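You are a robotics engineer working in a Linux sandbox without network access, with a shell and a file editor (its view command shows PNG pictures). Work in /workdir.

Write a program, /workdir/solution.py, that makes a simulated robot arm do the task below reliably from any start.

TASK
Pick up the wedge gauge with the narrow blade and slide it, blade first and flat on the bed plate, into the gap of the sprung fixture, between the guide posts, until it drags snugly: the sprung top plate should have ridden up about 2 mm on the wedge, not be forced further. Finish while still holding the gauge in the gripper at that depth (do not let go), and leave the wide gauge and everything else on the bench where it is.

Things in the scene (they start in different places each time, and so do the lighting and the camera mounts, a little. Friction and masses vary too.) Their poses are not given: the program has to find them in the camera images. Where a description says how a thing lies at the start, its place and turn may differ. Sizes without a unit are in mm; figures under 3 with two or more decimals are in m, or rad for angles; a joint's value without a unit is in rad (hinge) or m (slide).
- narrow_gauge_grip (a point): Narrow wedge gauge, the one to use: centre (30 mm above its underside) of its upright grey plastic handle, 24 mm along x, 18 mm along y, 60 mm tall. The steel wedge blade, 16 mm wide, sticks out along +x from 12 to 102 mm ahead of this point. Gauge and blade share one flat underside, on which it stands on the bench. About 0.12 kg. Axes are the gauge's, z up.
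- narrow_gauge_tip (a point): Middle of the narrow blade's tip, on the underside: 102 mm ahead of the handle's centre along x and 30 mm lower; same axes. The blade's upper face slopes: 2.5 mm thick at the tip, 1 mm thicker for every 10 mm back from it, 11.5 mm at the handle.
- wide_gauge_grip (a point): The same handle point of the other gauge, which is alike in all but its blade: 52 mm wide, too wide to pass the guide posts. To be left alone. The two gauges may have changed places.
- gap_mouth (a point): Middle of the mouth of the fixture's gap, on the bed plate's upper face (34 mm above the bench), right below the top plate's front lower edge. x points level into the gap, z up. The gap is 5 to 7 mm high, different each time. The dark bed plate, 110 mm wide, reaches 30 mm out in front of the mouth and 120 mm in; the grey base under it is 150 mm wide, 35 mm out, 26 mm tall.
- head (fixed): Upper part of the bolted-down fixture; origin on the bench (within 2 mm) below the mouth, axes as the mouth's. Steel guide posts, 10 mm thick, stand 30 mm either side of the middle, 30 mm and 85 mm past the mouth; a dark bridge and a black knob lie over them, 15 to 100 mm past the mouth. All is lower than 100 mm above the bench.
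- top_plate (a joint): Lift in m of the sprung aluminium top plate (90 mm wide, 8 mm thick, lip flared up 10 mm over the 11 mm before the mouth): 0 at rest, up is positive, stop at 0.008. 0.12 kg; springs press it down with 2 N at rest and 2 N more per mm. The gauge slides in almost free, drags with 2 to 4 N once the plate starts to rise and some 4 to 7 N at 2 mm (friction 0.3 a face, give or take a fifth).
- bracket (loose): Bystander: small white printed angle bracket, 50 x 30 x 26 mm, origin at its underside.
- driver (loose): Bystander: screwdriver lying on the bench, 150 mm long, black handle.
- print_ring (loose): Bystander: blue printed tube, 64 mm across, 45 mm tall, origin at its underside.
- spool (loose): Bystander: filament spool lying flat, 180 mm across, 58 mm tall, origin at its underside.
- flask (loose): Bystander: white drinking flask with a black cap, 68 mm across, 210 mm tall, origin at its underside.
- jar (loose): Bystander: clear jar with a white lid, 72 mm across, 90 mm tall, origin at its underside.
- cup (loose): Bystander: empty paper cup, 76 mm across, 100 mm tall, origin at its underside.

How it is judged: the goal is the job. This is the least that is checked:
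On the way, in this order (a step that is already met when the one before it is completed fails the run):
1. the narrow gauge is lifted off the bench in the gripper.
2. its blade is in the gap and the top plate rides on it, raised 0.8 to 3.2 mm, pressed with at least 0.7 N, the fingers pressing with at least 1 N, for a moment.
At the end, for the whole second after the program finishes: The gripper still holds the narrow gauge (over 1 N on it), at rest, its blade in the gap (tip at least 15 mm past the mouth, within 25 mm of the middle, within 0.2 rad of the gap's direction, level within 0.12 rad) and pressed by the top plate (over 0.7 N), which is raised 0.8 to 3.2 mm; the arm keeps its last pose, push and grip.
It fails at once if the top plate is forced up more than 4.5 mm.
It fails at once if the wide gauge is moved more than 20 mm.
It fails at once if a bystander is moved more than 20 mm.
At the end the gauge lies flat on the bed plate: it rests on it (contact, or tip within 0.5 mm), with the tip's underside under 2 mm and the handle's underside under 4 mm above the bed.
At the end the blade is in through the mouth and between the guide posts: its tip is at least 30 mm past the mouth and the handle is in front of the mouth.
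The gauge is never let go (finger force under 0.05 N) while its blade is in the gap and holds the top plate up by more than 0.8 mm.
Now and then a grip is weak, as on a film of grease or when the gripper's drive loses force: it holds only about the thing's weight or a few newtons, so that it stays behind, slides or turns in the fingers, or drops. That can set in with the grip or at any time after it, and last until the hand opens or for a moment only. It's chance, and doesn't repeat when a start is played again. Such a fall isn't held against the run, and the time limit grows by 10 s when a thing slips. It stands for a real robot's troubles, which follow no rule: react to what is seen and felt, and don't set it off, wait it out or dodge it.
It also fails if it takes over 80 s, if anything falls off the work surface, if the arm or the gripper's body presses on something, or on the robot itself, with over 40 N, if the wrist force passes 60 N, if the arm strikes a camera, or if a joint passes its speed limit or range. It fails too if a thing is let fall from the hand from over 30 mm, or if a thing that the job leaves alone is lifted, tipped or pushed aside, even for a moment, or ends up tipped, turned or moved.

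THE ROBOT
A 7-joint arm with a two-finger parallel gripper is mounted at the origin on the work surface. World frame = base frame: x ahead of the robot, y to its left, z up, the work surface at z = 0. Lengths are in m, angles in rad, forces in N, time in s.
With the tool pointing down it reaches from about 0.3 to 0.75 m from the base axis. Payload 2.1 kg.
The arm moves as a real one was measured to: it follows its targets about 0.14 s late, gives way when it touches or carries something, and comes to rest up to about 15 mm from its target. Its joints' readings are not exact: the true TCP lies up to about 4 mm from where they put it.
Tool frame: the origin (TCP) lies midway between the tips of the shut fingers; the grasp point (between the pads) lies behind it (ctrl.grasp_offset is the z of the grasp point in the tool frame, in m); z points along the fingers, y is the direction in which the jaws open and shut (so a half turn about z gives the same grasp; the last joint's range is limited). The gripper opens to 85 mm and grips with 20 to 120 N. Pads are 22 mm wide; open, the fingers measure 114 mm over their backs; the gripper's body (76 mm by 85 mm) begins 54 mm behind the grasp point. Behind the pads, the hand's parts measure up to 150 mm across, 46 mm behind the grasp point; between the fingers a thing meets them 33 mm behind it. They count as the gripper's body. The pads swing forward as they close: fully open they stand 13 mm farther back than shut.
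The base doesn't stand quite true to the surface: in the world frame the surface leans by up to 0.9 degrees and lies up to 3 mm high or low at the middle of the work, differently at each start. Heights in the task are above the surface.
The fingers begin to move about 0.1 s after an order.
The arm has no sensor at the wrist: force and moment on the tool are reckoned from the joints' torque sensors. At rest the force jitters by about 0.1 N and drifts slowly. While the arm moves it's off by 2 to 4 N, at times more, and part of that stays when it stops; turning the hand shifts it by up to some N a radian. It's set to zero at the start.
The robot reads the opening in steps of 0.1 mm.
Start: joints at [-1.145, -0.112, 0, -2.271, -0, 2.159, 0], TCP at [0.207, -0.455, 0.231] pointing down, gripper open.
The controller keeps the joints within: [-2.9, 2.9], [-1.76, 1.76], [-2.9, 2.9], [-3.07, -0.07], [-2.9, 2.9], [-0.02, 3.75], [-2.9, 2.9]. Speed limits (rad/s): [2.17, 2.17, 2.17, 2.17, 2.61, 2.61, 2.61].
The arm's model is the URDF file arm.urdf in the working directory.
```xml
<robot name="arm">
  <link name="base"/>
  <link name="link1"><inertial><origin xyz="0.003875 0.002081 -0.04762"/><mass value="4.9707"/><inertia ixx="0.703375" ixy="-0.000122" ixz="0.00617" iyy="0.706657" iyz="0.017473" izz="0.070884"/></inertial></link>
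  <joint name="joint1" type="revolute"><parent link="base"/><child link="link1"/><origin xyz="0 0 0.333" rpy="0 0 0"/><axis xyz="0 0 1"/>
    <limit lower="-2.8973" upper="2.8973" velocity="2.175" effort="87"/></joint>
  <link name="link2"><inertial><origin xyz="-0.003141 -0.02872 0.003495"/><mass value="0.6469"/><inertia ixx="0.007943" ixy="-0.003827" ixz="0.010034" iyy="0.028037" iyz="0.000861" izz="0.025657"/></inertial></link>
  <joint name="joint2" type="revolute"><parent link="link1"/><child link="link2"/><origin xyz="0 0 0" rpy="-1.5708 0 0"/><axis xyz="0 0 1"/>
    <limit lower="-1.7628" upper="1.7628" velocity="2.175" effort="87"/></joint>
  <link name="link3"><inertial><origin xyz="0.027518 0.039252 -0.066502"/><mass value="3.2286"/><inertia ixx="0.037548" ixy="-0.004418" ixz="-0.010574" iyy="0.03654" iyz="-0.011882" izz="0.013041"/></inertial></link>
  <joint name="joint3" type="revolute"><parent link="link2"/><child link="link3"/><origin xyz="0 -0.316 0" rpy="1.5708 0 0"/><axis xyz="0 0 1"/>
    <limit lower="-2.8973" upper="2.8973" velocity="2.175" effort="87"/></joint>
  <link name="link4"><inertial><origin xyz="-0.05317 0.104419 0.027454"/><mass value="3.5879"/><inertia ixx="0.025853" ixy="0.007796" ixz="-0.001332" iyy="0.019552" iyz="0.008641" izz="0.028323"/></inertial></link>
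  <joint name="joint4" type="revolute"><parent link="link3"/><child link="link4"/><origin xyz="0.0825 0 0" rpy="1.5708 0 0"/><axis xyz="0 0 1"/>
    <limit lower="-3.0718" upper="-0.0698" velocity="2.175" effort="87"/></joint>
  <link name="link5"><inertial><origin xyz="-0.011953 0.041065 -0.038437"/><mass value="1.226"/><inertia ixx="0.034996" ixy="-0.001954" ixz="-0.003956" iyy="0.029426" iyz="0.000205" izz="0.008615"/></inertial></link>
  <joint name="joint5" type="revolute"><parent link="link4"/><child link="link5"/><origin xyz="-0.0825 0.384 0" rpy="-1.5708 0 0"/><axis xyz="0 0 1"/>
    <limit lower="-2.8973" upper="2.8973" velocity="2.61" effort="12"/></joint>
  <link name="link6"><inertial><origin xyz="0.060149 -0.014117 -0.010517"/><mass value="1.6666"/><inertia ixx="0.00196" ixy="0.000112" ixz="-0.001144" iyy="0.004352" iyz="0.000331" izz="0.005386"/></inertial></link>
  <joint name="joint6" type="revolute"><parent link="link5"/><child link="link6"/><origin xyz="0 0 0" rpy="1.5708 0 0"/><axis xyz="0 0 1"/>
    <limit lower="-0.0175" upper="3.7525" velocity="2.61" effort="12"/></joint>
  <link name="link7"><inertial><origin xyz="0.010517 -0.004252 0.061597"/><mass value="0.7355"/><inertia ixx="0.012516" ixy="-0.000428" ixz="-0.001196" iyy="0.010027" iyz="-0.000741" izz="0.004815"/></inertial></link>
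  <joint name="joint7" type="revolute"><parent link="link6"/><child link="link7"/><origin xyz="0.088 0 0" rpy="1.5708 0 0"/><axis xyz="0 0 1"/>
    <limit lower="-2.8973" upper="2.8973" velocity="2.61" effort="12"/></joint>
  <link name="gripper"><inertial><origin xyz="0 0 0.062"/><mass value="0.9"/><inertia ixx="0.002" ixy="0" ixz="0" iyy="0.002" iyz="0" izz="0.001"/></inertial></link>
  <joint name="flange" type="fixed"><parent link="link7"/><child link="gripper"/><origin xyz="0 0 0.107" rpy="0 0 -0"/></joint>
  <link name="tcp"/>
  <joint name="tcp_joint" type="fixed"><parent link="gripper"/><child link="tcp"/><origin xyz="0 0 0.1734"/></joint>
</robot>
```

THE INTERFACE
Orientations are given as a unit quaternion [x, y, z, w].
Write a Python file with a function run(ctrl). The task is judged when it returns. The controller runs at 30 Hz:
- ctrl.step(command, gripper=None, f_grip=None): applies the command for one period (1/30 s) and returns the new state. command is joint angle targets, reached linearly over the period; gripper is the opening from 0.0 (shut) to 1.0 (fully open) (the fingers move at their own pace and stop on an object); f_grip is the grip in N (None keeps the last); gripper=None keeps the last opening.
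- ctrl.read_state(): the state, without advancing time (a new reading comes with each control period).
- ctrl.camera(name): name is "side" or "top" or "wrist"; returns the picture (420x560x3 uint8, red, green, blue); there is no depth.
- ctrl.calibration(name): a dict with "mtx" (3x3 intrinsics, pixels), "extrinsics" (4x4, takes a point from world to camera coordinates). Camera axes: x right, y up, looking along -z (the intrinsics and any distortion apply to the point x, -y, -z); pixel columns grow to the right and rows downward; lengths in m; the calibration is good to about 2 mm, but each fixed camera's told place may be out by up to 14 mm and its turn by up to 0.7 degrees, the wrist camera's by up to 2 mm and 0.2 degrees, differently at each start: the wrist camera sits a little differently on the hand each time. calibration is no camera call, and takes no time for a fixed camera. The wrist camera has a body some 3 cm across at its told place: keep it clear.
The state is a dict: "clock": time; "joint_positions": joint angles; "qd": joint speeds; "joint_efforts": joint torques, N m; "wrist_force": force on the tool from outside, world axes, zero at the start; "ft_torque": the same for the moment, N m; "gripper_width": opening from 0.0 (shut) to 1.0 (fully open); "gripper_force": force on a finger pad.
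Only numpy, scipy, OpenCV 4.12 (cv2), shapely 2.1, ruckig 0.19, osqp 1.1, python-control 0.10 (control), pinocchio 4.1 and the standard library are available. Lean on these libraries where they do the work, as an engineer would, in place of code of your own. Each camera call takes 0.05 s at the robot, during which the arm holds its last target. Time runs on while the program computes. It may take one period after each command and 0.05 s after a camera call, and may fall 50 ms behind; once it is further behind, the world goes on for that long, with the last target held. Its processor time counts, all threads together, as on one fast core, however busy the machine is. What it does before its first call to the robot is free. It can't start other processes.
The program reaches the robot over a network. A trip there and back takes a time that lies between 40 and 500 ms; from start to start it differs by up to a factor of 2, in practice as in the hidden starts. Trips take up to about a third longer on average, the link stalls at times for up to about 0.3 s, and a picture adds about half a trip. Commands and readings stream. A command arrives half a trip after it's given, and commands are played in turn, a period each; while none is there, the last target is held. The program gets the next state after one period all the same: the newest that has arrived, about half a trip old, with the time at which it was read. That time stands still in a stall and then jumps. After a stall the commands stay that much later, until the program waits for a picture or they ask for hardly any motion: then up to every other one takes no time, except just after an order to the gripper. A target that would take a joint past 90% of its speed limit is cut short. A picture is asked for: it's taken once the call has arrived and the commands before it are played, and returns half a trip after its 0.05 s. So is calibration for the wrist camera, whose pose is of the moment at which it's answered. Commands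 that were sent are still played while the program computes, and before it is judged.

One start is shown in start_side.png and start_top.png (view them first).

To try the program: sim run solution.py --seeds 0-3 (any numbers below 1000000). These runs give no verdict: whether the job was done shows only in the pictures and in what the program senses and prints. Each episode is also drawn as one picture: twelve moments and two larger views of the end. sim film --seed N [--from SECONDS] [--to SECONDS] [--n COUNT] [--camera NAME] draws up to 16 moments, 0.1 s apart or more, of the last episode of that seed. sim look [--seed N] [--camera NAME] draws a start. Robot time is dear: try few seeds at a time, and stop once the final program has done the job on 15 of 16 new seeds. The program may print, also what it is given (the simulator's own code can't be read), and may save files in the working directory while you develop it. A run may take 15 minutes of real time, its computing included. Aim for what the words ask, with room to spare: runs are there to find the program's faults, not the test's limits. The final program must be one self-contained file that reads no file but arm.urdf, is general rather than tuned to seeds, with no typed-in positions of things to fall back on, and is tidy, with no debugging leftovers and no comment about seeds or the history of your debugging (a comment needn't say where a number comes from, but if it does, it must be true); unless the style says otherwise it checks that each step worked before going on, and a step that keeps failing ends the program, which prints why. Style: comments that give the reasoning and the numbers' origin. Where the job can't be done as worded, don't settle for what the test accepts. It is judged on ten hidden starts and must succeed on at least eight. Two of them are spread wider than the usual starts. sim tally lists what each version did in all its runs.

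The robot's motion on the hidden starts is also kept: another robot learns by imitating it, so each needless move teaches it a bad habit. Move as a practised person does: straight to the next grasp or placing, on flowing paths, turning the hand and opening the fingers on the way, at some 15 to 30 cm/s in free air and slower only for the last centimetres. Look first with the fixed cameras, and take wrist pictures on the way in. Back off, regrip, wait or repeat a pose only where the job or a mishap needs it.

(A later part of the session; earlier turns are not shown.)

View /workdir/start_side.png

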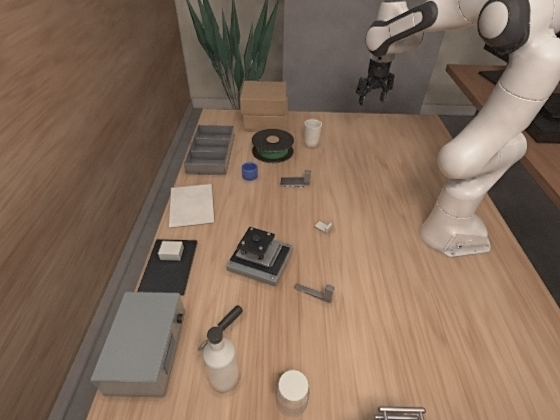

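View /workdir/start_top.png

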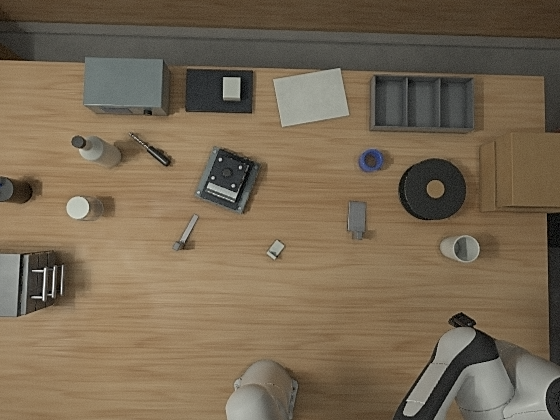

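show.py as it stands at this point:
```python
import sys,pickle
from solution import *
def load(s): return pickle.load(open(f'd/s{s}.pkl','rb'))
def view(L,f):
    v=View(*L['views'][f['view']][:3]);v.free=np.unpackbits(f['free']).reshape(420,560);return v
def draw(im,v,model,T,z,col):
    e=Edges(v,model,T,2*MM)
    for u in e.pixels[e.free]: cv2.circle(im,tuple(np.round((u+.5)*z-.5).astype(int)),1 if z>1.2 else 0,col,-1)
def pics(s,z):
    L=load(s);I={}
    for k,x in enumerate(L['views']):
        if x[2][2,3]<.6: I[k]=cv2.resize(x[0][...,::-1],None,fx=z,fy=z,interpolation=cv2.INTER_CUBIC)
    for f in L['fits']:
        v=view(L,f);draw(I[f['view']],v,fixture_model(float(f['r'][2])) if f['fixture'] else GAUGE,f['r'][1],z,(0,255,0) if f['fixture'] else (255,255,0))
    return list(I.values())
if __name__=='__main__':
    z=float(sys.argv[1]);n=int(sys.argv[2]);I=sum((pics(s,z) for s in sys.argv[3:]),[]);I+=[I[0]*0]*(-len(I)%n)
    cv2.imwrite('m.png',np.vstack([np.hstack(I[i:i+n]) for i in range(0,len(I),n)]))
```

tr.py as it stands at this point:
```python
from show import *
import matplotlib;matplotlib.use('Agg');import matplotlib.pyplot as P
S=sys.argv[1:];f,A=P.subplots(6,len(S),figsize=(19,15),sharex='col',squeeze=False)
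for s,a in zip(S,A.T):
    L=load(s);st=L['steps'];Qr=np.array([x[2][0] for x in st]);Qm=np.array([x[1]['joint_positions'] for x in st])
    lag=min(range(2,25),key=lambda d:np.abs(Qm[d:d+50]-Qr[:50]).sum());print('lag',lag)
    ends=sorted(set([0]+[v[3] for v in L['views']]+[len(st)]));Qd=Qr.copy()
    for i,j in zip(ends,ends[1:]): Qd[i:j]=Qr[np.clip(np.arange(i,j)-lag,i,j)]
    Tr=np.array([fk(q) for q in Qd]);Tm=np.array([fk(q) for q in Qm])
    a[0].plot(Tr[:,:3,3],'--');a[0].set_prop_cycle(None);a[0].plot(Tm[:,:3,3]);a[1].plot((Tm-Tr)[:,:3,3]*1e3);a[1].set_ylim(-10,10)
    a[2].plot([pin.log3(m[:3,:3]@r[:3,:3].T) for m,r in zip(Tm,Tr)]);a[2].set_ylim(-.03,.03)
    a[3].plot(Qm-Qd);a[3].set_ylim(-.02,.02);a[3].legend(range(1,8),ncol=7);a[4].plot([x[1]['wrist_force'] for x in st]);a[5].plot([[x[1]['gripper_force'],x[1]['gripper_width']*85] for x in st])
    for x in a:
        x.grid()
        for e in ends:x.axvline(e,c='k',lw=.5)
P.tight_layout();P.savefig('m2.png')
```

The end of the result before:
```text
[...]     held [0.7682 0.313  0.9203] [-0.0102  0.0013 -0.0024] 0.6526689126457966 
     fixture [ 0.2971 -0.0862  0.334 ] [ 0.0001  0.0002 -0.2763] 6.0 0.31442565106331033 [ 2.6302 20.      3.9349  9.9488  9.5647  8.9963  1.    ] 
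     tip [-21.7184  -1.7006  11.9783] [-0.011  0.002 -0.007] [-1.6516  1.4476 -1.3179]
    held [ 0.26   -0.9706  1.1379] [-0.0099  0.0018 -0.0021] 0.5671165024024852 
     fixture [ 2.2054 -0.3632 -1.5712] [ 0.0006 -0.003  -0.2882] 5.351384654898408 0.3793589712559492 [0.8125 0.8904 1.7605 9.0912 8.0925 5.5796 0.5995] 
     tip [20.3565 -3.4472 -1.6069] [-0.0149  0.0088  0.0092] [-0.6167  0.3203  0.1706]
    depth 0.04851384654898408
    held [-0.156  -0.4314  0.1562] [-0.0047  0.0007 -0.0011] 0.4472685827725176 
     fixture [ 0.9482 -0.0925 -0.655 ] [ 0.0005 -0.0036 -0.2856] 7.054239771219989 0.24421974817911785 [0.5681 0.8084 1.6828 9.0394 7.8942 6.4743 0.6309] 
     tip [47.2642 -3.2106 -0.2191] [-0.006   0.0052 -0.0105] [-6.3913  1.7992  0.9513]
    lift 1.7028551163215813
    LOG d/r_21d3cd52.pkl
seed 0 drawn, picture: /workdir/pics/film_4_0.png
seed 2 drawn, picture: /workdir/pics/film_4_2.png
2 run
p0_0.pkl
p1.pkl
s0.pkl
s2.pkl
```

```bash
cd /workdir; python3 show.py 1.7 2 0; cp m.png m3.png; python3 show.py 1.7 2 2; python3 tr.py 0 2
```

View /workdir/m3.png

View /workdir/m.png

View /workdir/m2.png

View /workdir/pics/film_4_2.png

```text
lag 13
lag 9
```

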